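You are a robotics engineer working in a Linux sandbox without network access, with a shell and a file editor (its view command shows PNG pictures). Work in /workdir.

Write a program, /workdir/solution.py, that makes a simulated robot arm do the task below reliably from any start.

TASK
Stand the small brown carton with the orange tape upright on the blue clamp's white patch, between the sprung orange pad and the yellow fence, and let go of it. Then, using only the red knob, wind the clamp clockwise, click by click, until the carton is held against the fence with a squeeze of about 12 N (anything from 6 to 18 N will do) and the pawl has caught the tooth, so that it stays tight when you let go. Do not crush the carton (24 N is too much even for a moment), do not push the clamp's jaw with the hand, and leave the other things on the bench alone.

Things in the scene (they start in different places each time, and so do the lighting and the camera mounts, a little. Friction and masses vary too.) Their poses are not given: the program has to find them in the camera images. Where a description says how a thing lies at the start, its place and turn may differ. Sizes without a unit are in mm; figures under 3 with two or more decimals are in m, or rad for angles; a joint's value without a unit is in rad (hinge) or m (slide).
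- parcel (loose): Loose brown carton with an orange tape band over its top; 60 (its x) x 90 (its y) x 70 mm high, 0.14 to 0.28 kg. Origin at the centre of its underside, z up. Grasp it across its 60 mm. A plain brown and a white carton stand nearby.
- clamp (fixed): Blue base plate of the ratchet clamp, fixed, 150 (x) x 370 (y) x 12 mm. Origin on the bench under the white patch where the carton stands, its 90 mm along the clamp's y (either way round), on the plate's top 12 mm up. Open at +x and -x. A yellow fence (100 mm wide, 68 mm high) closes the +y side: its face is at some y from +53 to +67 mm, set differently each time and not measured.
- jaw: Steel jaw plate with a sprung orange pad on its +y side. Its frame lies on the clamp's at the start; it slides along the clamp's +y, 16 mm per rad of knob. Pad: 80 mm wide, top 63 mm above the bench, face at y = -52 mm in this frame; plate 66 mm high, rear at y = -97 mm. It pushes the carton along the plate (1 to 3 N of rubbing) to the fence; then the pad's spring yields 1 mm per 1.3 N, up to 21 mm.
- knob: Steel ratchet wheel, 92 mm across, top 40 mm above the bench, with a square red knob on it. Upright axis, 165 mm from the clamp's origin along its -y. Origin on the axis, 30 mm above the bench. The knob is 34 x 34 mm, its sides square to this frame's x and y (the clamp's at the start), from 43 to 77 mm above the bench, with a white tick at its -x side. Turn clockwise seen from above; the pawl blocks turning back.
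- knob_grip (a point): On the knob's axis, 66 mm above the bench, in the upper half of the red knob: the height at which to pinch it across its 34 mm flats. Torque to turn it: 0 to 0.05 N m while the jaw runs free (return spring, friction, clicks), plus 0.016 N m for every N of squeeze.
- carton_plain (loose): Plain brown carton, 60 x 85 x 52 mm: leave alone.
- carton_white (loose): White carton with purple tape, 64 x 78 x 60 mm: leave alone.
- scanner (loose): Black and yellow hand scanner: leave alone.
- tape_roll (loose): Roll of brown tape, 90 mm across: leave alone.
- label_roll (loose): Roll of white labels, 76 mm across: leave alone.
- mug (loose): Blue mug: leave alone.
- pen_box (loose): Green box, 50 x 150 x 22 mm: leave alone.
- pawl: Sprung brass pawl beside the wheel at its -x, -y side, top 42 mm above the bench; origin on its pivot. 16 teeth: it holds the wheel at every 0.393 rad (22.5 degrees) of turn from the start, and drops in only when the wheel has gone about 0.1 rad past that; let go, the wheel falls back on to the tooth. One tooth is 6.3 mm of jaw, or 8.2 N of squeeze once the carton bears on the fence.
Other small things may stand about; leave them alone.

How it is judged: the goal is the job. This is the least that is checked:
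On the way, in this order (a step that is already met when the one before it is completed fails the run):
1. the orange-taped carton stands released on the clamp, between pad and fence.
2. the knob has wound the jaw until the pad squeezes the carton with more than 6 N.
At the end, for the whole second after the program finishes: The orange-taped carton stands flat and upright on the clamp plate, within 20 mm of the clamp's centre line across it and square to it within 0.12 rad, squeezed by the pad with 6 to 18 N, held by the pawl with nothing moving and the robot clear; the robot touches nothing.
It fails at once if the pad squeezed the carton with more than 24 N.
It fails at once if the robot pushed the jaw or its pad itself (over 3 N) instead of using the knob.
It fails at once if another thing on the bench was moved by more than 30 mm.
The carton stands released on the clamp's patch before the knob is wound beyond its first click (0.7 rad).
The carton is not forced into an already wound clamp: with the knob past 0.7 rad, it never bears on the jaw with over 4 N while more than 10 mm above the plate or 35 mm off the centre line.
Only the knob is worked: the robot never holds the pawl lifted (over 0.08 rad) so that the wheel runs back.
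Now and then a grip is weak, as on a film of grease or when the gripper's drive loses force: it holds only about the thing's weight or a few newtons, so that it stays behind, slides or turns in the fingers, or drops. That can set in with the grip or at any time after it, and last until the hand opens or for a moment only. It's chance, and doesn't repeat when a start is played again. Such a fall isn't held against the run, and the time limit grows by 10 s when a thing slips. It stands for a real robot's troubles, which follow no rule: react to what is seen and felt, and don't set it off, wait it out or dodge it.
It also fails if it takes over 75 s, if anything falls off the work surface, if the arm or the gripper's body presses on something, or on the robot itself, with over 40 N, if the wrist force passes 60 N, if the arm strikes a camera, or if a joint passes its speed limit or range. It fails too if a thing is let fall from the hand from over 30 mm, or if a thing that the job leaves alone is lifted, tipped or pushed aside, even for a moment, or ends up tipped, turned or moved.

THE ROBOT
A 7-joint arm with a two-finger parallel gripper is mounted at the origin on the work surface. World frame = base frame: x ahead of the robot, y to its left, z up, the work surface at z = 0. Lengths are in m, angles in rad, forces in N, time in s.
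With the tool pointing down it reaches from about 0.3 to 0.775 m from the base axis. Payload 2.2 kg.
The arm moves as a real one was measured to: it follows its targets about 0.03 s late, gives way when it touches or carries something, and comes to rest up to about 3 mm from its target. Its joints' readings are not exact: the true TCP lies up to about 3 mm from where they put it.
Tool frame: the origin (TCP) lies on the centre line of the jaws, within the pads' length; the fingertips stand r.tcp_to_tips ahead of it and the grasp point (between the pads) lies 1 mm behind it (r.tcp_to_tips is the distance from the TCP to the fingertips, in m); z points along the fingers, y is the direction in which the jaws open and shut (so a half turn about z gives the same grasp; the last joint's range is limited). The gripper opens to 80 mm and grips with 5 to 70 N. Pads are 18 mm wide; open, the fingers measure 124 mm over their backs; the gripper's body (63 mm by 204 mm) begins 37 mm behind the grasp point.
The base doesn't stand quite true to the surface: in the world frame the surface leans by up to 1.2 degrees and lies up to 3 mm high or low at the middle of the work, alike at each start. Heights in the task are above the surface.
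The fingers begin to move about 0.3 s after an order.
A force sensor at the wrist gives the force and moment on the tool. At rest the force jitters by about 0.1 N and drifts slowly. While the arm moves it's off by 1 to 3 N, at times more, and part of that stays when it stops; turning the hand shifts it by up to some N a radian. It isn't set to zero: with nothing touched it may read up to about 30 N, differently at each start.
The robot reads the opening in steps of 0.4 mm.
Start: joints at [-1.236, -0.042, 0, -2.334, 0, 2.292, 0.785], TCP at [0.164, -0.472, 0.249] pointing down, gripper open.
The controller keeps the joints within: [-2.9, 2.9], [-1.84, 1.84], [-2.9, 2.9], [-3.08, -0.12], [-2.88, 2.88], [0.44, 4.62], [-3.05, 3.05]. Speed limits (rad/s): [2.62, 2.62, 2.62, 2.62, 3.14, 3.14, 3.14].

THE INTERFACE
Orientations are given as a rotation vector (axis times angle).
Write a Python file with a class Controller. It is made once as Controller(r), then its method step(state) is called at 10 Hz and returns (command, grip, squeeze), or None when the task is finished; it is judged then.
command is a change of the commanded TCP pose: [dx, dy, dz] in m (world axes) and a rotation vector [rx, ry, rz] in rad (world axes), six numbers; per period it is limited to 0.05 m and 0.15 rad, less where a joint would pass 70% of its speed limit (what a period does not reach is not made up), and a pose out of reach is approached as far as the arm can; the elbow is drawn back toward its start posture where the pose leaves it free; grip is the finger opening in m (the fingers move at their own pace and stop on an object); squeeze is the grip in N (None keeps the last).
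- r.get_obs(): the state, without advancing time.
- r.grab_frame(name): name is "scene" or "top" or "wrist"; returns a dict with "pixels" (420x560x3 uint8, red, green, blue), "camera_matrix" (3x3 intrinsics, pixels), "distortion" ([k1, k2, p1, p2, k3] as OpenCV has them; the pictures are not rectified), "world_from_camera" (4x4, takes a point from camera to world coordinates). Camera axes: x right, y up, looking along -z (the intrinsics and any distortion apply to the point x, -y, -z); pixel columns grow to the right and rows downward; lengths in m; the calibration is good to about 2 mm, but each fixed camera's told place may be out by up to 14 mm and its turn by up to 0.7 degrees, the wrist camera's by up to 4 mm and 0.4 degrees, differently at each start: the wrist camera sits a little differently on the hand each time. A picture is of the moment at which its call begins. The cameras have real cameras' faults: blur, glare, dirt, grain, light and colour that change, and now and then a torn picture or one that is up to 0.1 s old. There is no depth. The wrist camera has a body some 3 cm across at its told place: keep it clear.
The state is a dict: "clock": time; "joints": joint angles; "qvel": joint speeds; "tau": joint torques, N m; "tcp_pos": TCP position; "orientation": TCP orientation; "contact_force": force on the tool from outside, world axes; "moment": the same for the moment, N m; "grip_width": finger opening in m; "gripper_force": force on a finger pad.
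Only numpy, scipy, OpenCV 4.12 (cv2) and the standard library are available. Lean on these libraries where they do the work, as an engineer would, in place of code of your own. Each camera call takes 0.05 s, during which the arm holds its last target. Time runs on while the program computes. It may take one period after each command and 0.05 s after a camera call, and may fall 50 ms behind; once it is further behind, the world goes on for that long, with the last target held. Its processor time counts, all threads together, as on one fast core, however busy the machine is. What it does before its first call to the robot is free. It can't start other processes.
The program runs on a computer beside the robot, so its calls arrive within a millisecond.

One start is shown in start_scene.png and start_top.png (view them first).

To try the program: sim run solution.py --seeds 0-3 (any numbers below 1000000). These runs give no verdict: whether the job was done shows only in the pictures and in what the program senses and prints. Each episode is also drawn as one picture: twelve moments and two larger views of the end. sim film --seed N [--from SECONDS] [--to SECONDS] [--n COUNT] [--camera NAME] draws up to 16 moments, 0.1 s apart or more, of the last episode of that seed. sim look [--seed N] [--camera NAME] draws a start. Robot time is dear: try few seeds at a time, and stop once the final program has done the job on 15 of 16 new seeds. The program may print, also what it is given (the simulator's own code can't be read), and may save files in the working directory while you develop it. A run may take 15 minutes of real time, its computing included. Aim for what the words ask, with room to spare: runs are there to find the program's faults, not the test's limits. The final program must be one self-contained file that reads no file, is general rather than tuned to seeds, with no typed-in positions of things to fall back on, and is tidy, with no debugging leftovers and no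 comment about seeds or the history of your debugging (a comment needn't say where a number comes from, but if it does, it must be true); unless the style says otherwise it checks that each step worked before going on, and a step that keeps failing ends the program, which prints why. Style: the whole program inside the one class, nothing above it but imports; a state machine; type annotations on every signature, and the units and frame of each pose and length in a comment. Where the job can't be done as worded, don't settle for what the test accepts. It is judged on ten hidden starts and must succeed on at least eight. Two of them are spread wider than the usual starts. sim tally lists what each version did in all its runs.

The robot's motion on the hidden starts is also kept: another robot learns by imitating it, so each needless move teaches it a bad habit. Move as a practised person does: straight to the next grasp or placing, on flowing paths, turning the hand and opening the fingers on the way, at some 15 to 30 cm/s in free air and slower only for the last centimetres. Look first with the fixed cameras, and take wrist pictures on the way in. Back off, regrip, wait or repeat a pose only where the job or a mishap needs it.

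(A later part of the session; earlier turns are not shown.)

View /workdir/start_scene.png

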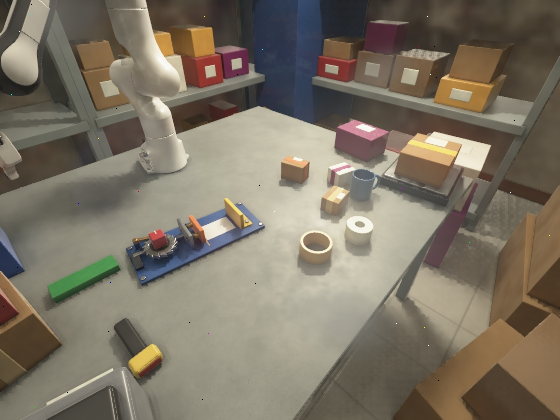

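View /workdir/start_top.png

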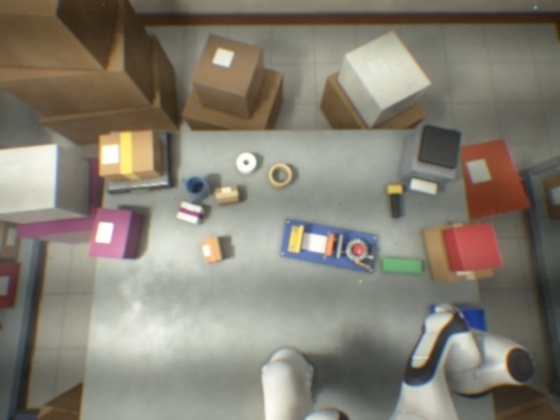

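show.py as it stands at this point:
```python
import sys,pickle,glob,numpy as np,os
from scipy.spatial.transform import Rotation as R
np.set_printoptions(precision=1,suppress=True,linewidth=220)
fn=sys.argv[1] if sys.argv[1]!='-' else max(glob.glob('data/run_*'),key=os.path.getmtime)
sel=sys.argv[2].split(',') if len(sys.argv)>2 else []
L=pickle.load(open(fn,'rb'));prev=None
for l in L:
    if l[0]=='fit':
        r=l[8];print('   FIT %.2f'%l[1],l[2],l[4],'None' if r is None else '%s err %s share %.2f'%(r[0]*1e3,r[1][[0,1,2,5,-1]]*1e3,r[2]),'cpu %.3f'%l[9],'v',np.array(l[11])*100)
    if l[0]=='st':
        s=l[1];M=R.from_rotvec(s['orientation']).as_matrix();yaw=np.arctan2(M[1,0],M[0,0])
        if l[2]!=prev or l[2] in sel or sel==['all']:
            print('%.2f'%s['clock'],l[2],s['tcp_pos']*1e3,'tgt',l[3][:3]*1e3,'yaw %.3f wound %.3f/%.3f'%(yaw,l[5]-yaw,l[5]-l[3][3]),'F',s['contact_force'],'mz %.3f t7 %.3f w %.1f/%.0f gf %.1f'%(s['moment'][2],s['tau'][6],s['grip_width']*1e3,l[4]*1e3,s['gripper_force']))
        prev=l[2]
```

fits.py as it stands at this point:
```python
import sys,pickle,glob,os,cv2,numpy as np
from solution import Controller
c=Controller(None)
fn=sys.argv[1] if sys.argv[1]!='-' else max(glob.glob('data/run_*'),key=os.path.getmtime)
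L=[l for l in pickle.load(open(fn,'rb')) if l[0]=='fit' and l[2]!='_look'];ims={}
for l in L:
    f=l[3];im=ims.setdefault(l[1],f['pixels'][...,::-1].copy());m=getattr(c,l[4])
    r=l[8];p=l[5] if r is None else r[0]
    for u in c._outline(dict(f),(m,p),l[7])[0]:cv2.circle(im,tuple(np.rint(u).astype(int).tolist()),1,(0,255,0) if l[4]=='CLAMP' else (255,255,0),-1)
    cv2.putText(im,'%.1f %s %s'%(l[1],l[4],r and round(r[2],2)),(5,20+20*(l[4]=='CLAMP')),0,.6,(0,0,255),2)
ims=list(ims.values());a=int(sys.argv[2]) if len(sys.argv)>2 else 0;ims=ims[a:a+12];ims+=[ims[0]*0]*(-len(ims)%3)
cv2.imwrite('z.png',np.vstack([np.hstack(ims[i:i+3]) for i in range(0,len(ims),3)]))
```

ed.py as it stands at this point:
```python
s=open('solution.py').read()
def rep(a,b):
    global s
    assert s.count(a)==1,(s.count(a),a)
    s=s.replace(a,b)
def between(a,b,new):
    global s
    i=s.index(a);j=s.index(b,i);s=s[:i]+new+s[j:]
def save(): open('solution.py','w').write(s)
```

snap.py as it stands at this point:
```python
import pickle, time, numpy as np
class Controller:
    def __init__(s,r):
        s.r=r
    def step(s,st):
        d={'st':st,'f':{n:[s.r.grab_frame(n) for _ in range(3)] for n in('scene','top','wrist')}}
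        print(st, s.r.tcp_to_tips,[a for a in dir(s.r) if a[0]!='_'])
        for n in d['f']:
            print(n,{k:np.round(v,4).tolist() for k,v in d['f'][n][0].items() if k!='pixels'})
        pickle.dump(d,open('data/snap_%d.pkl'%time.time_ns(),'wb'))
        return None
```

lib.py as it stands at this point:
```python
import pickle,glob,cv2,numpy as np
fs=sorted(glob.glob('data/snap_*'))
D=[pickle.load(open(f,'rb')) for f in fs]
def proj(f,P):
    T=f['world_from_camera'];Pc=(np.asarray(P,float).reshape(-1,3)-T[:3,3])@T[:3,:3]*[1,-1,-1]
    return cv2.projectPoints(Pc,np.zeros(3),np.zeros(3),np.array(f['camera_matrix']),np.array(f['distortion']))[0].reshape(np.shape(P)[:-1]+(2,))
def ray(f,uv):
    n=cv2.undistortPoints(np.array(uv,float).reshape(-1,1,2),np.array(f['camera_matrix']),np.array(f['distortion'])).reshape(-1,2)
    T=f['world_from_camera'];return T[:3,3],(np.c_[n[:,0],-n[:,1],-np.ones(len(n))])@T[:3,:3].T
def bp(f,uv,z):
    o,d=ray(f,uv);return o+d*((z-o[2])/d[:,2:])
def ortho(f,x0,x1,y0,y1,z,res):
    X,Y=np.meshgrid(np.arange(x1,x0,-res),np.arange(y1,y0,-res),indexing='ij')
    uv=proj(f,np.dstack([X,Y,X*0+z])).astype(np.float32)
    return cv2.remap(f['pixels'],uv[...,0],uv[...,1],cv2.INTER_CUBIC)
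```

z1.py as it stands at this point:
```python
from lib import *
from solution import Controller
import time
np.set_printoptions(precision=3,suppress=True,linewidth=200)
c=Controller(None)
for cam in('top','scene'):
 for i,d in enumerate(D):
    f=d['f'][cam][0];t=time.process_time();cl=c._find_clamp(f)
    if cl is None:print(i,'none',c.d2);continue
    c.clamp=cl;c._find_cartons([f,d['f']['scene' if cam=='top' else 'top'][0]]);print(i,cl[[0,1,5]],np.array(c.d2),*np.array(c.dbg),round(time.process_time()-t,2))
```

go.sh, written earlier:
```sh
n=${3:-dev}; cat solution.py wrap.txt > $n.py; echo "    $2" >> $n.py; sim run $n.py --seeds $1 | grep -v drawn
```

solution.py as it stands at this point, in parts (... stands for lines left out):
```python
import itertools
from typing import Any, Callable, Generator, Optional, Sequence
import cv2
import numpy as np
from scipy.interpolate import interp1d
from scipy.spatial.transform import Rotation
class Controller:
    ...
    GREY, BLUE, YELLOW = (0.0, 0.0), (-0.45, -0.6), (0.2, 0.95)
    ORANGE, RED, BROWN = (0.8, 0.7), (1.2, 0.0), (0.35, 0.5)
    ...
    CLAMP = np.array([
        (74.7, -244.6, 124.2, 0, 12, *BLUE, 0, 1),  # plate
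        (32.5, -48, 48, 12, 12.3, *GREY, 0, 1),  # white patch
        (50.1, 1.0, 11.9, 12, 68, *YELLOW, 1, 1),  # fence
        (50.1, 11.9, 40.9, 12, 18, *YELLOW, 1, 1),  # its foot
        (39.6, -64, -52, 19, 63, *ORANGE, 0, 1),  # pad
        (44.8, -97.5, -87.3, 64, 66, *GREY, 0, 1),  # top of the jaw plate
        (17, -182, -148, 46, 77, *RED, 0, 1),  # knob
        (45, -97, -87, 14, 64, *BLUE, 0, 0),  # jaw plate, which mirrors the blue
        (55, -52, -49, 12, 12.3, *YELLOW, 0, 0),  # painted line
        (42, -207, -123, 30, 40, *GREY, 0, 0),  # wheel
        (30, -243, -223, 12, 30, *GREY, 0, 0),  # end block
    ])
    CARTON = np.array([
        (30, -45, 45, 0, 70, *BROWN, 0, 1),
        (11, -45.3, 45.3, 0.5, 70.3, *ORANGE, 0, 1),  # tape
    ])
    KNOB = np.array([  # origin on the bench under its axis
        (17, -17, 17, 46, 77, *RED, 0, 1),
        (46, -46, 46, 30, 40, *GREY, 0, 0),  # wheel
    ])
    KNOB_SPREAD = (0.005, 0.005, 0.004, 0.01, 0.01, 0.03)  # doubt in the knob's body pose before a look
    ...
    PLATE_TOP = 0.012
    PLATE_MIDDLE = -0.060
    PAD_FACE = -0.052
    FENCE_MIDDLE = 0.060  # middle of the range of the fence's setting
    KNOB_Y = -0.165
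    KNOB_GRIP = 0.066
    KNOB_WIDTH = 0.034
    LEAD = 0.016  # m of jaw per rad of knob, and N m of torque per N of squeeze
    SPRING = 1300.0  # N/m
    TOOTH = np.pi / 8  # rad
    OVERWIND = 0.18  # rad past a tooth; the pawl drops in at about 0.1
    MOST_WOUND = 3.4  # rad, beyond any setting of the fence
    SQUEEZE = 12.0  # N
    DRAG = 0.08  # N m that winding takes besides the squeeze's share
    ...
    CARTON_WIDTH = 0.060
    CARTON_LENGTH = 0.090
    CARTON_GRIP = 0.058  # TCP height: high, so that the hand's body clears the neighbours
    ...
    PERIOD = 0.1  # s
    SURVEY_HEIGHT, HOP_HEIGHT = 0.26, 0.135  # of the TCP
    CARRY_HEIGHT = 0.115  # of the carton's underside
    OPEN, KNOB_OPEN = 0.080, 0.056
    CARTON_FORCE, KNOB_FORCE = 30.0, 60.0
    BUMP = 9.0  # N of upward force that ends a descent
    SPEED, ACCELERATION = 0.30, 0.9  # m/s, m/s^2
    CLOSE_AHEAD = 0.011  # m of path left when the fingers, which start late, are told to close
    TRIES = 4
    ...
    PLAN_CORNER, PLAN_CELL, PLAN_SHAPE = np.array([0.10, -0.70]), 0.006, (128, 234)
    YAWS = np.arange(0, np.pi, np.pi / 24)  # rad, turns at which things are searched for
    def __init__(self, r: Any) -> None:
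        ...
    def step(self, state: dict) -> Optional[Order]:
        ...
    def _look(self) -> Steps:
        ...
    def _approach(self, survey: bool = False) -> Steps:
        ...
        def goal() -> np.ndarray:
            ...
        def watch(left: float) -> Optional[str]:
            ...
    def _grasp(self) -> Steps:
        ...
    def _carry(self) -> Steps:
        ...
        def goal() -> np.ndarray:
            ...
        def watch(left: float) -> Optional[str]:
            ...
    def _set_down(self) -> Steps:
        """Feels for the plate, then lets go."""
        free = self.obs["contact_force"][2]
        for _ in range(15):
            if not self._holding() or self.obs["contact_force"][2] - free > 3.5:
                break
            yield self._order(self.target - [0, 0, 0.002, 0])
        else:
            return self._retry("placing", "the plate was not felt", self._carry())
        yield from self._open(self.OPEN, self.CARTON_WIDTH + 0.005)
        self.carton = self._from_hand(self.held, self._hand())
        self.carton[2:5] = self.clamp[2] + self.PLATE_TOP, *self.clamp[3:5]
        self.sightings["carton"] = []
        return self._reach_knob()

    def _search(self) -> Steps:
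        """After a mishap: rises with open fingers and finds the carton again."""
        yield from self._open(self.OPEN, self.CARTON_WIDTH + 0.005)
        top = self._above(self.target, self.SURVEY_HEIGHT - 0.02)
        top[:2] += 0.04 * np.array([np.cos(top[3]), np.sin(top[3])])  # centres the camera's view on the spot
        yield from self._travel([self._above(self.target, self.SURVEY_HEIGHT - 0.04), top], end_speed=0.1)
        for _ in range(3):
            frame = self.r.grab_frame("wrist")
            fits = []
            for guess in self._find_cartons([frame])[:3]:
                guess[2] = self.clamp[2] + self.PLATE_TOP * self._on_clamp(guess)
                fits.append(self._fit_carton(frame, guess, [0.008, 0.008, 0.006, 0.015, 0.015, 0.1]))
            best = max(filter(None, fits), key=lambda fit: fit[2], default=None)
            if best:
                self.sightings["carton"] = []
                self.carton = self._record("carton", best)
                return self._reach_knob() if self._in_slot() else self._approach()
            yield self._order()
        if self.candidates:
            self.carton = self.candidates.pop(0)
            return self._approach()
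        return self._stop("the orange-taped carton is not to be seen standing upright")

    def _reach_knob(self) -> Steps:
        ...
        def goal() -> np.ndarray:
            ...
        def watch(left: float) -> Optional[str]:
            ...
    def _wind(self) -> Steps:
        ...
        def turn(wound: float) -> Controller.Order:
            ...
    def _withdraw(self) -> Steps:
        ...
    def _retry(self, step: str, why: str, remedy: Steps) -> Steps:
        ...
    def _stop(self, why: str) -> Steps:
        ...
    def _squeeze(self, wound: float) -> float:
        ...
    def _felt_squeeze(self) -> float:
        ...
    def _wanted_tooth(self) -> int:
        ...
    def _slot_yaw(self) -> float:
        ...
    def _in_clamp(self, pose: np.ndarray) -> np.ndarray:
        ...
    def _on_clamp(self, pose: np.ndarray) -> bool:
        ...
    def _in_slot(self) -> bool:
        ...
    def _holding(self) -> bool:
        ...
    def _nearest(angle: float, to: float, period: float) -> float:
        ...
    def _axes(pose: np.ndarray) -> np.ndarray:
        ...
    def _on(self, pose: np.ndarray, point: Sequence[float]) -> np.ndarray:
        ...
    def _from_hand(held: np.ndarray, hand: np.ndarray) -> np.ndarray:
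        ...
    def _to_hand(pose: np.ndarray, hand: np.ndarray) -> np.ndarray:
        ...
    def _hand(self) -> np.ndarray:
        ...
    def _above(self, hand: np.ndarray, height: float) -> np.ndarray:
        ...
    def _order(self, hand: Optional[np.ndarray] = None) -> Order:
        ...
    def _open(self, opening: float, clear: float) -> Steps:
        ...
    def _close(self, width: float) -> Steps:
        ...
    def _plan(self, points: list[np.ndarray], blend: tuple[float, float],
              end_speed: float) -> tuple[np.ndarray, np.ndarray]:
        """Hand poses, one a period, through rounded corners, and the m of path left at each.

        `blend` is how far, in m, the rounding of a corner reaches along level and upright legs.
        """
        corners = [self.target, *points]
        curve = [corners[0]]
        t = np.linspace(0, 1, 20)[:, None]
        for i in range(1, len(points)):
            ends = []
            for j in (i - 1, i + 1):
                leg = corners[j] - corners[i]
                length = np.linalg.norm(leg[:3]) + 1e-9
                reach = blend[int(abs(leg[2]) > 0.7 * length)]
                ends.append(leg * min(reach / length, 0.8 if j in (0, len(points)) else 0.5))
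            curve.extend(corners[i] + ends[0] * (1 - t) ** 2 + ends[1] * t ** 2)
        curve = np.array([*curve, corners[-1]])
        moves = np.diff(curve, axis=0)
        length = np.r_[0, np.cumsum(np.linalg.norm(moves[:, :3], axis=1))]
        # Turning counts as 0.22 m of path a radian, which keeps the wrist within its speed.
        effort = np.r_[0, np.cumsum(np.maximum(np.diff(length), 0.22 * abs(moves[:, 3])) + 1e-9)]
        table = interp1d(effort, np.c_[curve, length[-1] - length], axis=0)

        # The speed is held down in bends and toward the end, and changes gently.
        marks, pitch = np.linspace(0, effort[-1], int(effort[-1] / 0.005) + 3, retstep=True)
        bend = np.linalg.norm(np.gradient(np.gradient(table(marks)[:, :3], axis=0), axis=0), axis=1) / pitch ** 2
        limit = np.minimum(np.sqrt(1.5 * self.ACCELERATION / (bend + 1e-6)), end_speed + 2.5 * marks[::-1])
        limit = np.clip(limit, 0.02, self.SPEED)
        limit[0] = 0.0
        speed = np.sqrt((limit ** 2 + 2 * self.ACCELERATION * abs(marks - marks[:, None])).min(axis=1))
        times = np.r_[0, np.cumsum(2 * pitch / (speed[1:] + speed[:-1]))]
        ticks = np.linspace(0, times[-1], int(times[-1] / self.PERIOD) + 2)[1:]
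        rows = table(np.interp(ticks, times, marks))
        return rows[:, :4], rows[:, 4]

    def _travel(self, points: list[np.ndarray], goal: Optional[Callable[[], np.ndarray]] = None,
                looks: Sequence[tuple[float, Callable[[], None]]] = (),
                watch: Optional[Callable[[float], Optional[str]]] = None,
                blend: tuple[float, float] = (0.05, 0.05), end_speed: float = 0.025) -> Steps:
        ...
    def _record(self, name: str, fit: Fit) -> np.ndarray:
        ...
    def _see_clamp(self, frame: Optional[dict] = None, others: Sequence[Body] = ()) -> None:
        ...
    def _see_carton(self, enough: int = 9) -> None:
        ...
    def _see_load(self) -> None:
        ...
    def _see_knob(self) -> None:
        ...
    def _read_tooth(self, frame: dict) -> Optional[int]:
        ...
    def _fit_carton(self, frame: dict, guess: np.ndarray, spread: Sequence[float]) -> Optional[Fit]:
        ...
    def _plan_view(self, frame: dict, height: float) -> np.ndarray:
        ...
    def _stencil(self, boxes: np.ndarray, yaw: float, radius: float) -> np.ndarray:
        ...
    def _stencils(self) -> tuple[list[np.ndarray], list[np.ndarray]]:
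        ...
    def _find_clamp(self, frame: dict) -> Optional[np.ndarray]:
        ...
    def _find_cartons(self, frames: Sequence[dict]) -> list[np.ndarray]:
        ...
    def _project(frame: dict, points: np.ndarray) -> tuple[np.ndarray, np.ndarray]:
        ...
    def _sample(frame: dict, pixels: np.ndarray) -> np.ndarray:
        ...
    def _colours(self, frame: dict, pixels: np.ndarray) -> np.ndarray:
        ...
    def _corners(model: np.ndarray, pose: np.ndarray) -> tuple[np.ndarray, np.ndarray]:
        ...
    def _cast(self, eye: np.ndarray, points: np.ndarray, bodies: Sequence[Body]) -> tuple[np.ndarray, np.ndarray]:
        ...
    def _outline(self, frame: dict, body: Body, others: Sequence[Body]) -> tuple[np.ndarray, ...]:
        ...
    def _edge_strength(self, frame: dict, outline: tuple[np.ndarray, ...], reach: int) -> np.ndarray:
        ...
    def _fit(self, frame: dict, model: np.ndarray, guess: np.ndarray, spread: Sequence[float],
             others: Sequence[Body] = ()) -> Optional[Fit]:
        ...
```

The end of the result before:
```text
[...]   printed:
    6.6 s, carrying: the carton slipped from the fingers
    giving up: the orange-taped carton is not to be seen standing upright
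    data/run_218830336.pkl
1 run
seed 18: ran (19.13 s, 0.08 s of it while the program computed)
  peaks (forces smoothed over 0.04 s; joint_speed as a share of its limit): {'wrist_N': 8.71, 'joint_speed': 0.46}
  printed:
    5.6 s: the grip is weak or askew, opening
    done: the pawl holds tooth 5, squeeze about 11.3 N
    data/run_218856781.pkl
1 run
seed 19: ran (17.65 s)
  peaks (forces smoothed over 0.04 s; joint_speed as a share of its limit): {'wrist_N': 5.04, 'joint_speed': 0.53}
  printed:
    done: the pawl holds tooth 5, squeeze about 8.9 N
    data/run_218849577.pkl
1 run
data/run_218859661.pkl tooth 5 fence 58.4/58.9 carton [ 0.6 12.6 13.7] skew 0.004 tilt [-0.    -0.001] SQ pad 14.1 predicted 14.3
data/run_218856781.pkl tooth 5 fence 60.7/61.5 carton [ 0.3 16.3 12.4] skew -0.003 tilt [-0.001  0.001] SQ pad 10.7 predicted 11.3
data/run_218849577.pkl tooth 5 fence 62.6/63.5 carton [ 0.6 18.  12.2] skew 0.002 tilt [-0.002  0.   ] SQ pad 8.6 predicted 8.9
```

```bash
cd /workdir; python3 show.py data/run_218830336.pkl | cut -c1-170 | tail -16; python3 fits.py data/run_218830336.pkl 6
```

View /workdir/z.png

```text
4.70 _carry [480.4 176.9  45.9] tgt [480.4 178.   50.9] yaw -0.384 wound 0.384/0.382 F [1.3 6.7 4.5] mz -0.219 t7 -0.143 w 59.6/0 gf 30.0
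   FIT 6.00 _carry CARTON [ 555.5  115.1  107.3   -2.5  -21.9 2174.3] err [0.4 0.4 0.4 6.9 6.9] share 0.65 cpu 0.024 v [ 10.4  -8.4   0.  133.2]
   FIT 6.00 _carry CLAMP [ 616.3   56.4   -6.6   -9.4    1.5 -176.3   54.7] err [0.2 0.3 0.5 2.3 0.5] share 0.98 cpu 0.044 v [ 10.4  -8.4   0.  133.2]
   FIT 6.35 _carry CARTON [ 584.9   81.5  107.     3.8  -20.8 2577.5] err [0.4 0.3 0.5 6.  6. ] share 0.62 cpu 0.036 v [ 10.2  -9.1  -1.9 133.2]
   FIT 6.35 _carry CLAMP [ 616.6   54.5   -7.9   -9.     2.9 -176.9   54.7] err [0.2 0.4 0.8 2.7 0.5] share 0.94 cpu 0.055 v [ 10.2  -9.1  -1.9 133.2]
6.60 _search [603.3  70.1 155.4] tgt [605.7  68.4 158.5] yaw 1.226 wound -1.226/-1.240 F [2.7 7.5 5.1] mz 0.189 t7 -0.167 w 74.3/80 gf 0.0
   FIT 7.30 _search CARTON [603.5  36.5   7.9  -1.1  -2.3 371.5] err [ 0.7  1.3  1.9 17.  17. ] share 0.28 cpu 0.040 v [3.  8.8 4.7 0. ]
   FIT 7.30 _search CARTON [748.2   4.8  -5.6   1.8  -1.9 601.4] err [ 2.   3.4  3.9 18.5 18.5] share 0.13 cpu 0.046 v [3.  8.8 4.7 0. ]
   FIT 7.30 _search CARTON None cpu 0.002 v [3.  8.8 4.7 0. ]
   FIT 7.45 _search CARTON [602.5  36.1   6.3  -0.1  -3.5 334.2] err [ 0.9  1.4  2.4 23.7 23.7] share 0.23 cpu 0.044 v [0. 0. 0. 0.]
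   FIT 7.45 _search CARTON [748.2   7.9  -2.3   1.9  -1.4 700.3] err [ 2.2  3.8  4.3 38.  38. ] share 0.12 cpu 0.044 v [0. 0. 0. 0.]
   FIT 7.45 _search CARTON None cpu 0.004 v [0. 0. 0. 0.]
   FIT 7.60 _search CARTON [602.7  36.8   7.4  -1.5  -2.5 326.6] err [ 0.9  1.3  2.2 20.8 20.8] share 0.24 cpu 0.048 v [0. 0. 0. 0.]
   FIT 7.60 _search CARTON [748.6   5.7  -5.1   1.7  -1.8 600.2] err [ 1.9  3.3  3.8 18.6 18.6] share 0.12 cpu 0.044 v [0. 0. 0. 0.]
   FIT 7.60 _search CARTON [ 754.8  134.6   -7.9    0.5   -0.8 1497.9] err [ 1.8  1.6  3.6 36.3 36.3] share 0.06 cpu 0.044 v [0. 0. 0. 0.]
7.75 _stop [618.6 105.5 231.9] tgt [618.7 106.2 232.1] yaw 1.240 wound -1.240/-1.240 F [3.1 7.2 4.7] mz 0.220 t7 -0.081 w 80.2/80 gf 0.0
```

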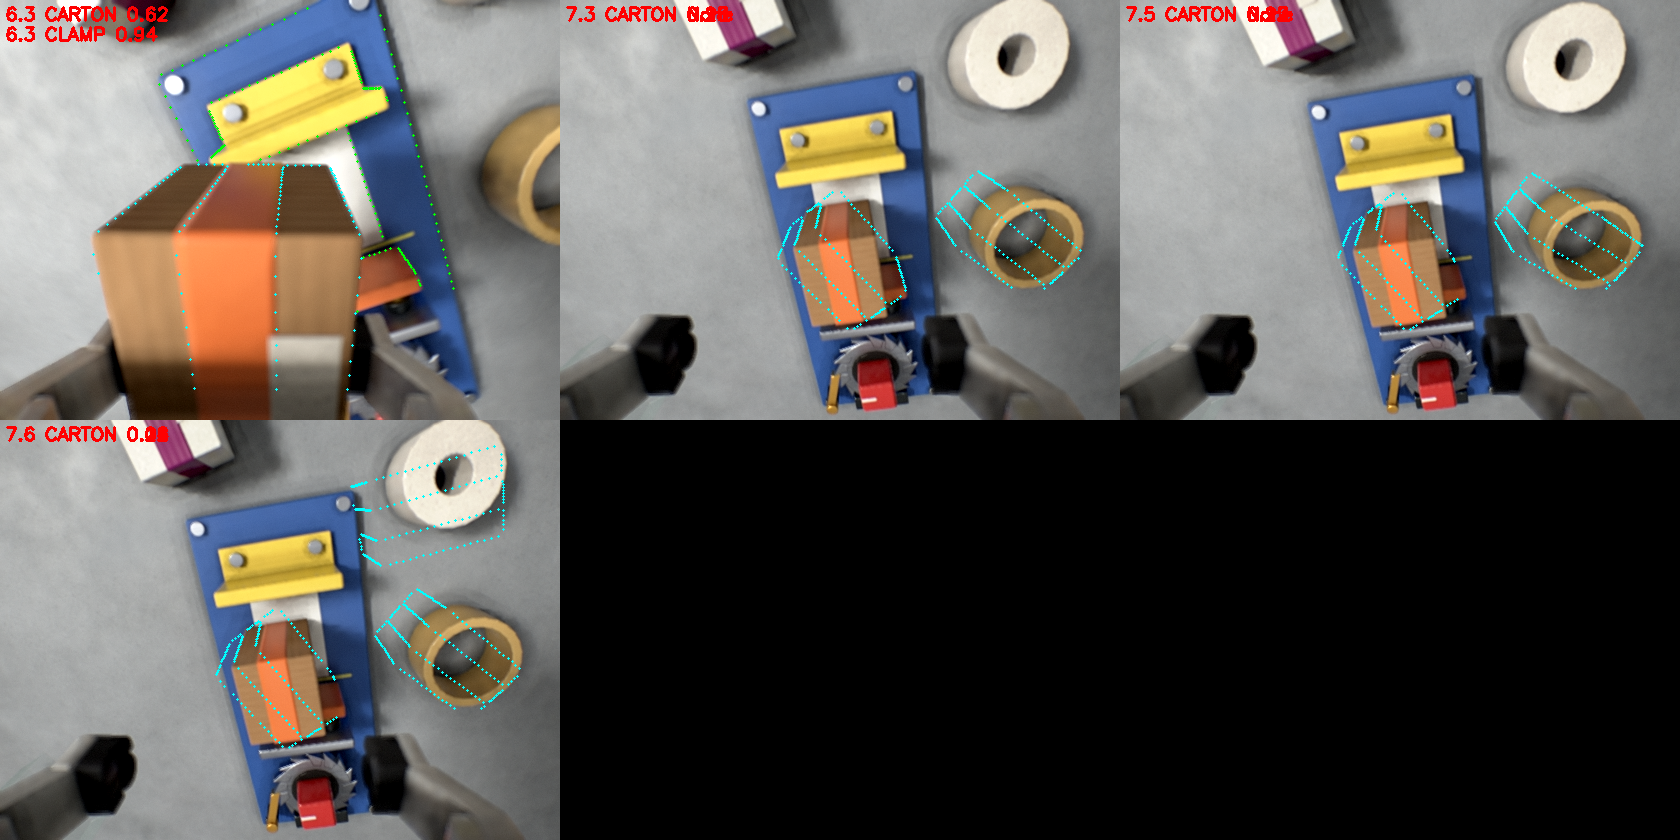

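```bash
cd /workdir; python3 - <<'E'
import ed;from ed import rep,between
rep('''        yield from self._open(self.OPEN, self.CARTON_WIDTH + 0.005)
        top =''','''        below = np.r_[self.target[:2], 0.0, 0.0, 0.0, self.target[3] + np.pi / 2]
        slot = np.r_[self.clamp[:6]]
        yield from self._open(self.OPEN, self.CARTON_WIDTH + 0.005)
        top ='''.replace("np.r_[self.clamp[:6]]","self.clamp[:6].copy()"))
rep("for guess in self._find_cartons([frame])[:3]:","for guess in [*self._find_cartons([frame])[:2], below, slot]:")
ed.save()
s=open('wrap.txt').read()
s=s.replace("if s.t0 is None and name==state:","if s.t0 is None and name==state and (not s.LOW or (s.velocity[2]<-.03 and s.target[2]<s.LOW)):").replace("nf=0","nf=0;LOW=0")
open('wrap.txt','w').write(s)
E
(sh go.sh 20 "FAULT=('open','_carry',-.01,0.4);LOW=.16" fa > o1 &
sh go.sh 21 "FAULT=('open','_carry',-.01,0.4);LOW=.125" fb > o2 ; wait); cat o1 o2; python3 insp.py $(ls -t data/run_* | head -2); cat solution.py | sed -n 1,135p; awk 'length>120' solution.py
```

```text
seed 20: ran (17.25 s)
  peaks (forces smoothed over 0.04 s; joint_speed as a share of its limit): {'wrist_N': 10.69, 'joint_speed': 0.61}
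  printed:
    7.4 s, carrying: the carton slipped from the fingers
    done: the pawl holds tooth 4, squeeze about 12.5 N
    data/run_218943700.pkl
1 run
seed 21: ran (17.93 s, 0.08 s of it while the program computed)
  peaks (forces smoothed over 0.04 s; joint_speed as a share of its limit): {'wrist_N': 10.71, 'joint_speed': 0.55}
  printed:
    done: the pawl holds tooth 6, squeeze about 12.6 N
    data/run_218940149.pkl
1 run
data/run_218943700.pkl tooth 4 fence 53.5/54.2 carton [-5.9  8.7 13.5] skew -0.001 tilt [-0.001 -0.002] SQ pad 12.1 predicted 12.5
data/run_218940149.pkl tooth 6 fence 66.0/67.5 carton [-3.1 22.6 13.7] skew -0.004 tilt [0.001 0.001] SQ pad 12.3 predicted 12.6
import itertools
from typing import Any, Callable, Generator, Optional, Sequence

import cv2
import numpy as np
from scipy.interpolate import interp1d
from scipy.spatial.transform import Rotation


class Controller:
    """Stands the orange-taped carton in the ratchet clamp and winds the clamp tight.

    A state machine: each state is a generator that yields one order per period
    and returns the next state, or None to end the program.

    Conventions (m, rad, N, s and the world frame unless a comment says otherwise):
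      hand pose  [x, y, z, yaw]: the TCP, tool pointing down, yaw of the tool's x axis
                 (the wrist camera sits on the tool's +x side).
      body pose  [x, y, z, tilt about x, tilt about y, yaw] of a thing's own frame; the
                 clamp's has a seventh entry, the y of the fence's face in the clamp frame.
      wound      angle of the knob, clockwise from its start.
    """

    Order = tuple[np.ndarray, float, float]
    Steps = Generator[Order, None, Any]
    Body = tuple[np.ndarray, np.ndarray]  # model, body pose
    Fit = tuple[np.ndarray, np.ndarray, float]  # body pose, its standard errors, share of the outline found

    # Colours as (log red/green, log green/blue), which shade and exposure hardly change.
    GREY, BLUE, YELLOW = (0.0, 0.0), (-0.45, -0.6), (0.2, 0.95)
    ORANGE, RED, BROWN = (0.8, 0.7), (1.2, 0.0), (0.35, 0.5)

    # Models, one box a row, in mm in the thing's own frame:
    # half width in x, y from, y to, z from, z to, colour, moves with the fence, edges are used.
    CLAMP = np.array([
        (74.7, -244.6, 124.2, 0, 12, *BLUE, 0, 1),  # plate
        (32.5, -48, 48, 12, 12.3, *GREY, 0, 1),  # white patch
        (50.1, 1.0, 11.9, 12, 68, *YELLOW, 1, 1),  # fence
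        (50.1, 11.9, 40.9, 12, 18, *YELLOW, 1, 1),  # its foot
        (39.6, -64, -52, 19, 63, *ORANGE, 0, 1),  # pad
        (44.8, -97.5, -87.3, 64, 66, *GREY, 0, 1),  # top of the jaw plate
        (17, -182, -148, 46, 77, *RED, 0, 1),  # knob
        (45, -97, -87, 14, 64, *BLUE, 0, 0),  # jaw plate, which mirrors the blue
        (55, -52, -49, 12, 12.3, *YELLOW, 0, 0),  # painted line
        (42, -207, -123, 30, 40, *GREY, 0, 0),  # wheel
        (30, -243, -223, 12, 30, *GREY, 0, 0),  # end block
    ])
    CARTON = np.array([
        (30, -45, 45, 0, 70, *BROWN, 0, 1),
        (11, -45.3, 45.3, 0.5, 70.3, *ORANGE, 0, 1),  # tape
    ])
    KNOB = np.array([  # origin on the bench under its axis
        (17, -17, 17, 46, 77, *RED, 0, 1),
        (46, -46, 46, 30, 40, *GREY, 0, 0),  # wheel
    ])
    KNOB_SPREAD = (0.005, 0.005, 0.004, 0.01, 0.01, 0.03)  # doubt in the knob's body pose before a look

    # The clamp, in m in the clamp frame.
    PLATE_TOP = 0.012
    PLATE_MIDDLE = -0.060
    PAD_FACE = -0.052
    FENCE_MIDDLE = 0.060  # middle of the range of the fence's setting
    KNOB_Y = -0.165
    KNOB_GRIP = 0.066
    KNOB_WIDTH = 0.034
    LEAD = 0.016  # m of jaw per rad of knob, and N m of torque per N of squeeze
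    SPRING = 1300.0  # N/m
    TOOTH = np.pi / 8  # rad
    OVERWIND = 0.18  # rad past a tooth; the pawl drops in at about 0.1
    MOST_WOUND = 3.4  # rad, beyond any setting of the fence
    SQUEEZE = 12.0  # N
    DRAG = 0.08  # N m that winding takes besides the squeeze's share

    # The carton, in m in its own frame.
    CARTON_WIDTH = 0.060
    CARTON_LENGTH = 0.090
    CARTON_GRIP = 0.058  # TCP height: high, so that the hand's body clears the neighbours

    # The hand. Heights in m above the bench, openings in m, grips in N.
    PERIOD = 0.1  # s
    SURVEY_HEIGHT, HOP_HEIGHT = 0.26, 0.135  # of the TCP
    CARRY_HEIGHT = 0.115  # of the carton's underside
    OPEN, KNOB_OPEN = 0.080, 0.056
    CARTON_FORCE, KNOB_FORCE = 30.0, 60.0
    BUMP = 9.0  # N of upward force that ends a descent
    SPEED, ACCELERATION = 0.30, 0.9  # m/s, m/s^2
    CLOSE_AHEAD = 0.011  # m of path left when the fingers, which start late, are told to close
    TRIES = 4

    # Plan view of the bench: world x, y of its first cell and the cell size in m; cell counts.
    PLAN_CORNER, PLAN_CELL, PLAN_SHAPE = np.array([0.10, -0.70]), 0.006, (128, 234)
    YAWS = np.arange(0, np.pi, np.pi / 24)  # rad, turns at which things are searched for

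    def __init__(self, r: Any) -> None:
        cv2.setNumThreads(1)
        self.r = r
        self.obs: dict = {}
        self.target = np.zeros(4)  # commanded hand pose
        self.velocity = np.zeros(4)  # its rate of change
        self.opening, self.force = self.OPEN, self.CARTON_FORCE
        self.clamp = np.zeros(7)  # body pose
        self.carton = np.zeros(6)  # body pose
        self.knob: Optional[np.ndarray] = None  # body pose
        self.held = np.zeros(6)  # the carton's body pose relative to the hand pose
        self.sightings: dict[str, list] = {"clamp": [], "carton": [], "knob": []}
        self.candidates: list[np.ndarray] = []  # body poses of what may be the carton
        self.knob_zero = 0.0  # hand yaw that is square to the unwound knob
        self.tooth = 0  # tooth on which the pawl holds
        self.free_moments: list[tuple[float, float]] = []  # hand yaw, N m about z read in free air
        self.tool_in_camera = np.eye(4)  # the tool frame in the wrist camera's
        self.failures: dict[str, int] = {}
        self.clamp_stencils, self.carton_stencils = self._stencils()
        self.state = self._look()

    def step(self, state: dict) -> Optional[Order]:
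        self.obs = state
        while True:
            try:
                return next(self.state)
            except StopIteration as end:
                if end.value is None:
                    return None
                self.state = end.value

    # ------------------------------------------------------------------ states

    def _look(self) -> Steps:
        """Finds the clamp and the carton with the fixed cameras."""
        self.target = self._hand()
        tool = np.eye(4)
        tool[:3] = np.c_[Rotation.from_rotvec(self.obs["orientation"]).as_matrix(), self.obs["tcp_pos"]]
        self.tool_in_camera = np.linalg.inv(self.r.grab_frame("wrist")["world_from_camera"]) @ tool
        for _ in range(2 * self.TRIES):
            frames = [self.r.grab_frame(camera) for camera in ("top", "scene")]
            clamp = self._find_clamp(frames[0])
```

```bash
cd /workdir; python3 - <<'E'
import ed;from ed import rep,between
rep("Turning counts as 0.22 m","Turning counts as 0.25 m")
rep("np.maximum(np.diff(length), 0.22 * abs(moves[:, 3]))","np.hypot(np.diff(length), 0.25 * moves[:, 3])")
rep("self.knob_zero = 0.0  # hand yaw that","self.knob_zero = 0.0  # rad, hand yaw in the world that")
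rep("# the tool frame in the wrist camera's","# pose of the tool frame in the wrist camera's frame, m")
ed.save()
E
sim run solution.py --seeds 100-107
```

```text
seed 100: ran (18.27 s, 0.07 s of it while the program computed)
  peaks (forces smoothed over 0.04 s; joint_speed as a share of its limit): {'wrist_N': 9.45, 'joint_speed': 0.32}
  printed:
    done: the pawl holds tooth 5, squeeze about 10.4 N
seed 101: ran (18.29 s, 0.09 s of it while the program computed)
  peaks (forces smoothed over 0.04 s; joint_speed as a share of its limit): {'wrist_N': 8.64, 'joint_speed': 0.3}
  printed:
    done: the pawl holds tooth 6, squeeze about 12.8 N
seed 102: ran (17.55 s, 0.05 s of it while the program computed)
  peaks (forces smoothed over 0.04 s; joint_speed as a share of its limit): {'wrist_N': 10.11, 'joint_speed': 0.35}
  printed:
    done: the pawl holds tooth 5, squeeze about 12.0 N
seed 103: ran (16.11 s, 0.06 s of it while the program computed)
  peaks (forces smoothed over 0.04 s; joint_speed as a share of its limit): {'wrist_N': 7.92, 'joint_speed': 0.44}
  printed:
    done: the pawl holds tooth 4, squeeze about 12.1 N
seed 104: stopped at 4.38 s: the force at the wrist passed 60 N (4.38 s, 0.08 s of it while the program computed)
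  peaks (forces smoothed over 0.04 s; joint_speed as a share of its limit): {'wrist_N': 64.23, 'joint_speed': 0.42}
seed 105: ran (17.07 s, 0.07 s of it while the program computed)
  peaks (forces smoothed over 0.04 s; joint_speed as a share of its limit): {'wrist_N': 11.33, 'joint_speed': 0.3}
  printed:
    done: the pawl holds tooth 4, squeeze about 9.2 N
seed 106: ran (16.98 s, 0.08 s of it while the program computed)
  peaks (forces smoothed over 0.04 s; joint_speed as a share of its limit): {'wrist_N': 8.85, 'joint_speed': 0.29}
  printed:
    done: the pawl holds tooth 4, squeeze about 12.1 N
seed 107: ran (15.83 s, 0.13 s of it while the program computed)
  peaks (forces smoothed over 0.04 s; joint_speed as a share of its limit): {'wrist_N': 8.65, 'joint_speed': 0.48}
  printed:
    done: the pawl holds tooth 4, squeeze about 12.7 N
seed 100 drawn, picture: /workdir/pics/film_49_100.png
seed 101 drawn, picture: /workdir/pics/film_49_101.png
seed 102 drawn, picture: /workdir/pics/film_49_102.png
seed 103 drawn, picture: /workdir/pics/film_49_103.png
seed 104 drawn, picture: /workdir/pics/film_49_104.png
seed 105 drawn, picture: /workdir/pics/film_49_105.png
seed 106 drawn, picture: /workdir/pics/film_49_106.png
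seed 107 drawn, picture: /workdir/pics/film_49_107.png
8 run
```

```bash
cd /workdir; sim film --seed 104 --from 3.5 --to 4.4 --n 8 --camera wrist
```

View /workdir/pics/film_49_104.png

```text
picture: /workdir/pics/part_1_104.png
```

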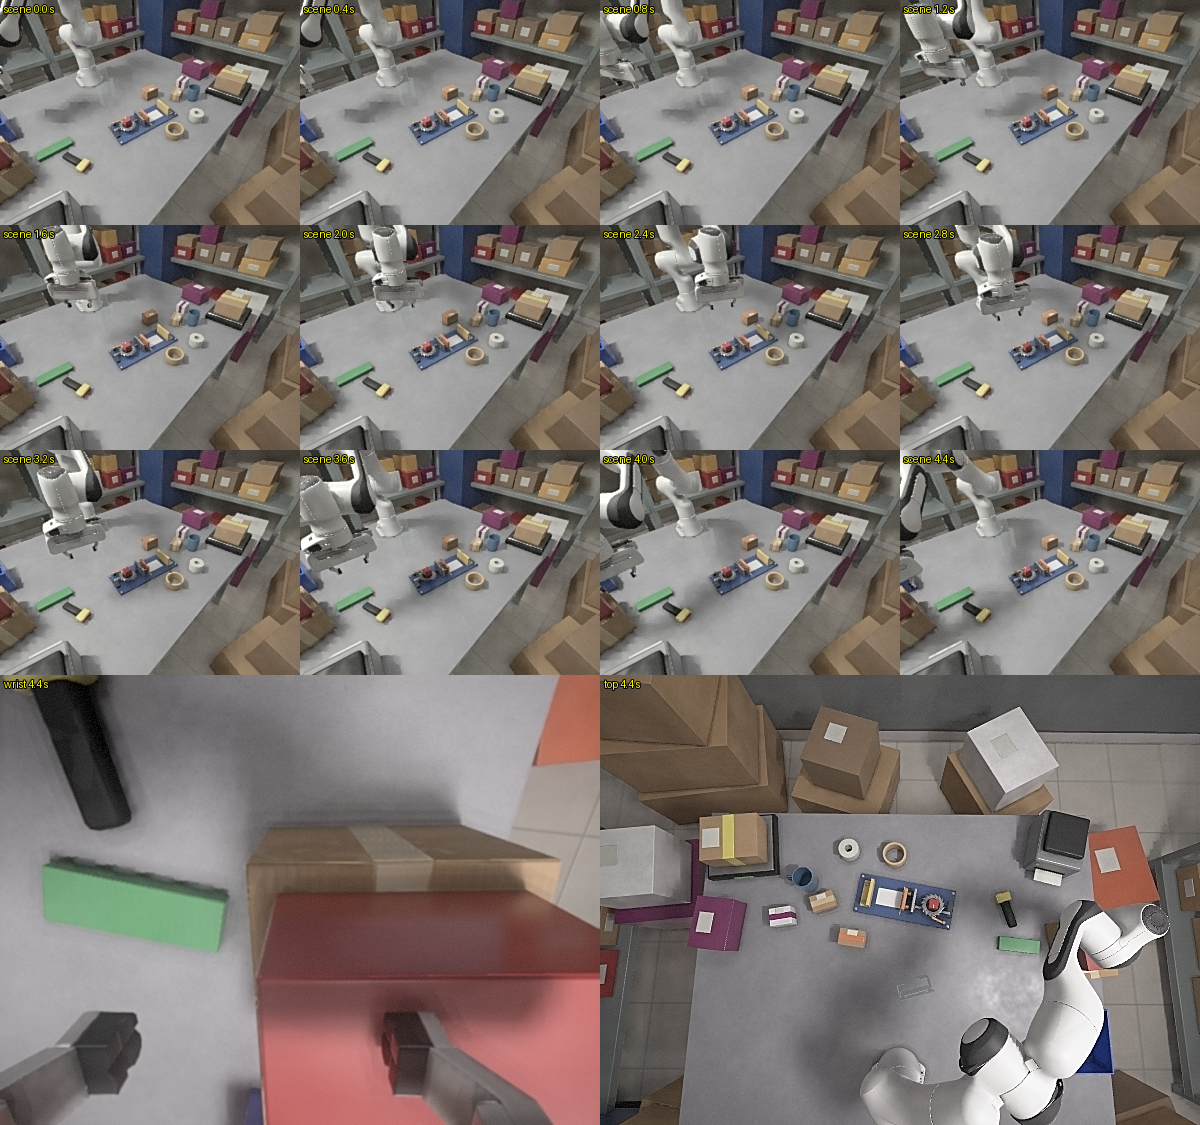

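```bash
cd /workdir; cat > snap.py <<'E'
import pickle, time
class Controller:
    def __init__(s,r): s.r=r
    def step(s,st):
        n='data/sn2_%d.pkl'%time.time_ns();s.r.grab_frame('wrist')
        pickle.dump({'f':{n:[s.r.grab_frame(n)] for n in('top','scene')}},open(n,'wb'));print(n)
E
sim run snap.py --seeds 104 | grep data; sim run snap.py --seeds 200-239 | grep -c data
cat > z1.py <<'E'
from lib import *
from solution import Controller
import sys
np.set_printoptions(precision=2,suppress=True,linewidth=200)
c=Controller(None);ims=[]
DD=[pickle.load(open(f,'rb')) for f in sorted(glob.glob('data/sn2_*'))]+D
for fn in sorted(glob.glob('data/run_*'))[-11:]:DD.append({'f':{l[1]:[l[2]] for l in pickle.load(open(fn,'rb')) if l[0]=='f' and l[1]!='wrist'}})
for i,d in enumerate(DD):
    fr=[dict(d['f'][k][0]) for k in('top','scene')];cl=c._find_clamp(fr[0])
    if cl is None:print(i,'NO CLAMP');continue
    c.clamp=cl;o=[k for k in c._find_cartons(fr) if not c._on_clamp(k)]
    print(i,cl[[0,1,5]],*[np.r_[k[:2],getattr(c,'rk',{}).get(tuple(k[:2]),0)] for k in o[:3]])
    im=ortho(fr[0],.15,.85,-.7,.7,.06,.005)[...,::-1].copy()
    for j,k in enumerate(o[:2]):cv2.circle(im,(int((.7-k[1])/.005),int((.85-k[0])/.005)),13,[(0,255,0),(0,0,255)][j],1)
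    cv2.putText(im,str(i),(100,130),0,.5,(0,255,255),1);ims.append(im[:140,:280])
ims=ims[:42];ims+=[ims[0]*0]*(-len(ims)%6)
cv2.imwrite('z.png',np.vstack([np.hstack(ims[i:i+6]) for i in range(0,len(ims),6)]))
E
python3 z1.py | head -42
```

View /workdir/z.png

```text
    data/sn2_1799219171609466994.pkl
40
0 [ 0.59  0.05 -0.18] [ 0.45 -0.6   0.  ] [0.44 0.18 0.  ] [0.56 0.28 0.  ]
1 [ 0.52  0.06 -0.15] [0.53 0.46 0.  ] [0.39 0.22 0.  ] [ 0.78 -0.02  0.  ]
2 [ 0.44 -0.06  0.1 ] [0.57 0.33 0.  ] [0.61 0.24 0.  ] [0.76 0.01 0.  ]
3 [ 0.49 -0.13 -0.13] [0.49 0.18 0.  ] [0.57 0.25 0.  ] [0.73 0.05 0.  ]
4 [ 0.53 -0.14  0.04] [0.54 0.28 0.  ] [0.54 0.4  0.  ] [ 0.11 -0.55  0.  ]
5 [ 0.56 -0.14 -0.15] [0.57 0.28 0.  ] [0.42 0.29 0.  ] [ 0.11 -0.56  0.  ]
6 [ 0.44 -0.03 -0.08] [0.47 0.32 0.  ] [0.59 0.28 0.  ] [0.74 0.08 0.  ]
7 [ 0.47 -0.1  -0.13] [0.5  0.18 0.  ] [0.57 0.39 0.  ] [ 0.75 -0.02  0.  ]
8 [ 0.44 -0.02  0.04] [0.59 0.35 0.  ] [0.6  0.16 0.  ] [ 0.11 -0.59  0.  ]
9 [ 0.61  0.01 -0.26] [0.45 0.17 0.  ] [0.53 0.39 0.  ] [ 0.11 -0.57  0.  ]
10 [ 0.44 -0.12  0.02] [0.48 0.49 0.  ] [0.56 0.28 0.  ] [0.76 0.03 0.  ]
11 [0.63 0.03 0.05] [0.55 0.35 0.  ] [0.61 0.24 0.  ] [ 0.11 -0.6   0.  ]
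12 [0.47 0.06 0.07] [0.57 0.34 0.  ] [0.48 0.4  0.  ] [0.73 0.07 0.  ]
13 [ 0.49 -0.1   0.13] [0.44 0.43 0.  ] [0.62 0.28 0.  ] [0.74 0.04 0.  ]
14 [ 0.56 -0.07 -0.04] [0.56 0.33 0.  ] [0.61 0.22 0.  ] [0.75 0.04 0.  ]
15 [ 0.57 -0.14  0.19] [0.55 0.21 0.  ] [0.51 0.39 0.  ] [ 0.12 -0.57  0.  ]
16 [ 0.51 -0.06  0.17] [0.55 0.28 0.  ] [0.53 0.41 0.  ] [0.77 0.05 0.  ]
17 [ 0.47 -0.02  0.05] [0.47 0.4  0.  ] [0.63 0.24 0.  ] [ 0.74 -0.02  0.  ]
18 [ 0.53 -0.03  0.08] [0.41 0.29 0.  ] [0.62 0.24 0.  ] [ 0.57 -0.44  0.  ]
19 [ 0.65 -0.07  0.07] [0.43 0.21 0.  ] [0.5  0.36 0.  ] [ 0.11 -0.57  0.  ]
20 [ 0.53 -0.05  0.25] [0.53 0.24 0.  ] [ 0.72 -0.05  0.  ] [0.64 0.26 0.  ]
21 [ 0.53 -0.13  0.2 ] [0.5  0.19 0.  ] [0.63 0.25 0.  ] [ 0.76 -0.    0.  ]
22 [ 0.52 -0.1   0.07] [0.5  0.17 0.  ] [0.41 0.28 0.  ] [0.77 0.04 0.  ]
23 [ 0.59 -0.06  0.2 ] [0.48 0.34 0.  ] [0.62 0.28 0.  ] [ 0.16 -0.59  0.  ]
24 [ 0.48 -0.07 -0.09] [0.59 0.17 0.  ] [0.51 0.42 0.  ] [0.74 0.08 0.  ]
25 [ 0.47 -0.07 -0.19] [0.51 0.19 0.  ] [0.53 0.42 0.  ] [0.72 0.   0.  ]
26 [0.57 0.08 0.15] [0.52 0.46 0.  ] [0.35 0.13 0.  ] [ 0.66 -0.4   0.  ]
27 [ 0.62 -0.05 -0.07] [0.38 0.36 0.  ] [0.62 0.22 0.  ] [ 0.78 -0.03  0.  ]
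28 [ 0.48 -0.09 -0.15] [0.54 0.3  0.  ] [0.41 0.25 0.  ] [0.78 0.03 0.  ]
29 [ 0.56 -0.04 -0.13] [0.32 0.31 0.  ] [0.54 0.42 0.  ] [0.75 0.03 0.  ]
30 [ 0.52  0.01 -0.1 ] [0.68 0.17 0.  ] [0.45 0.25 0.  ] [ 0.11 -0.54  0.  ]
31 [ 0.53 -0.13  0.24] [0.47 0.33 0.  ] [ 0.47 -0.6   0.  ] [0.35 0.24 0.  ]
32 [ 0.6  -0.13 -0.05] [0.47 0.43 0.  ] [0.47 0.21 0.  ] [ 0.11 -0.56  0.  ]
33 [ 0.45 -0.01 -0.12] [0.54 0.35 0.  ] [0.47 0.21 0.  ] [ 0.69 -0.04  0.  ]
34 [ 0.53 -0.08 -0.02] [0.66 0.24 0.  ] [0.48 0.43 0.  ] [0.76 0.01 0.  ]
35 [ 0.55 -0.1  -0.11] [0.38 0.37 0.  ] [0.54 0.39 0.  ] [ 0.16 -0.59  0.  ]
36 [ 0.6  -0.07 -0.19] [0.47 0.44 0.  ] [0.6  0.27 0.  ] [ 0.17 -0.59  0.  ]
37 [ 0.51 -0.18  0.12] [0.62 0.15 0.  ] [0.46 0.25 0.  ] [ 0.11 -0.54  0.  ]
38 [ 0.61 -0.08  0.13] [0.44 0.32 0.  ] [0.56 0.29 0.  ] [ 0.11 -0.56  0.  ]
39 [ 0.52 -0.05  0.04] [0.5  0.42 0.  ] [0.47 0.19 0.  ] [ 0.69 -0.    0.  ]
40 [ 0.59 -0.09 -0.06] [0.5  0.44 0.  ] [0.44 0.28 0.  ]
41 [ 0.5  -0.14 -0.26] [0.46 0.49 0.  ] [0.59 0.24 0.  ] [0.78 0.04 0.  ]
```

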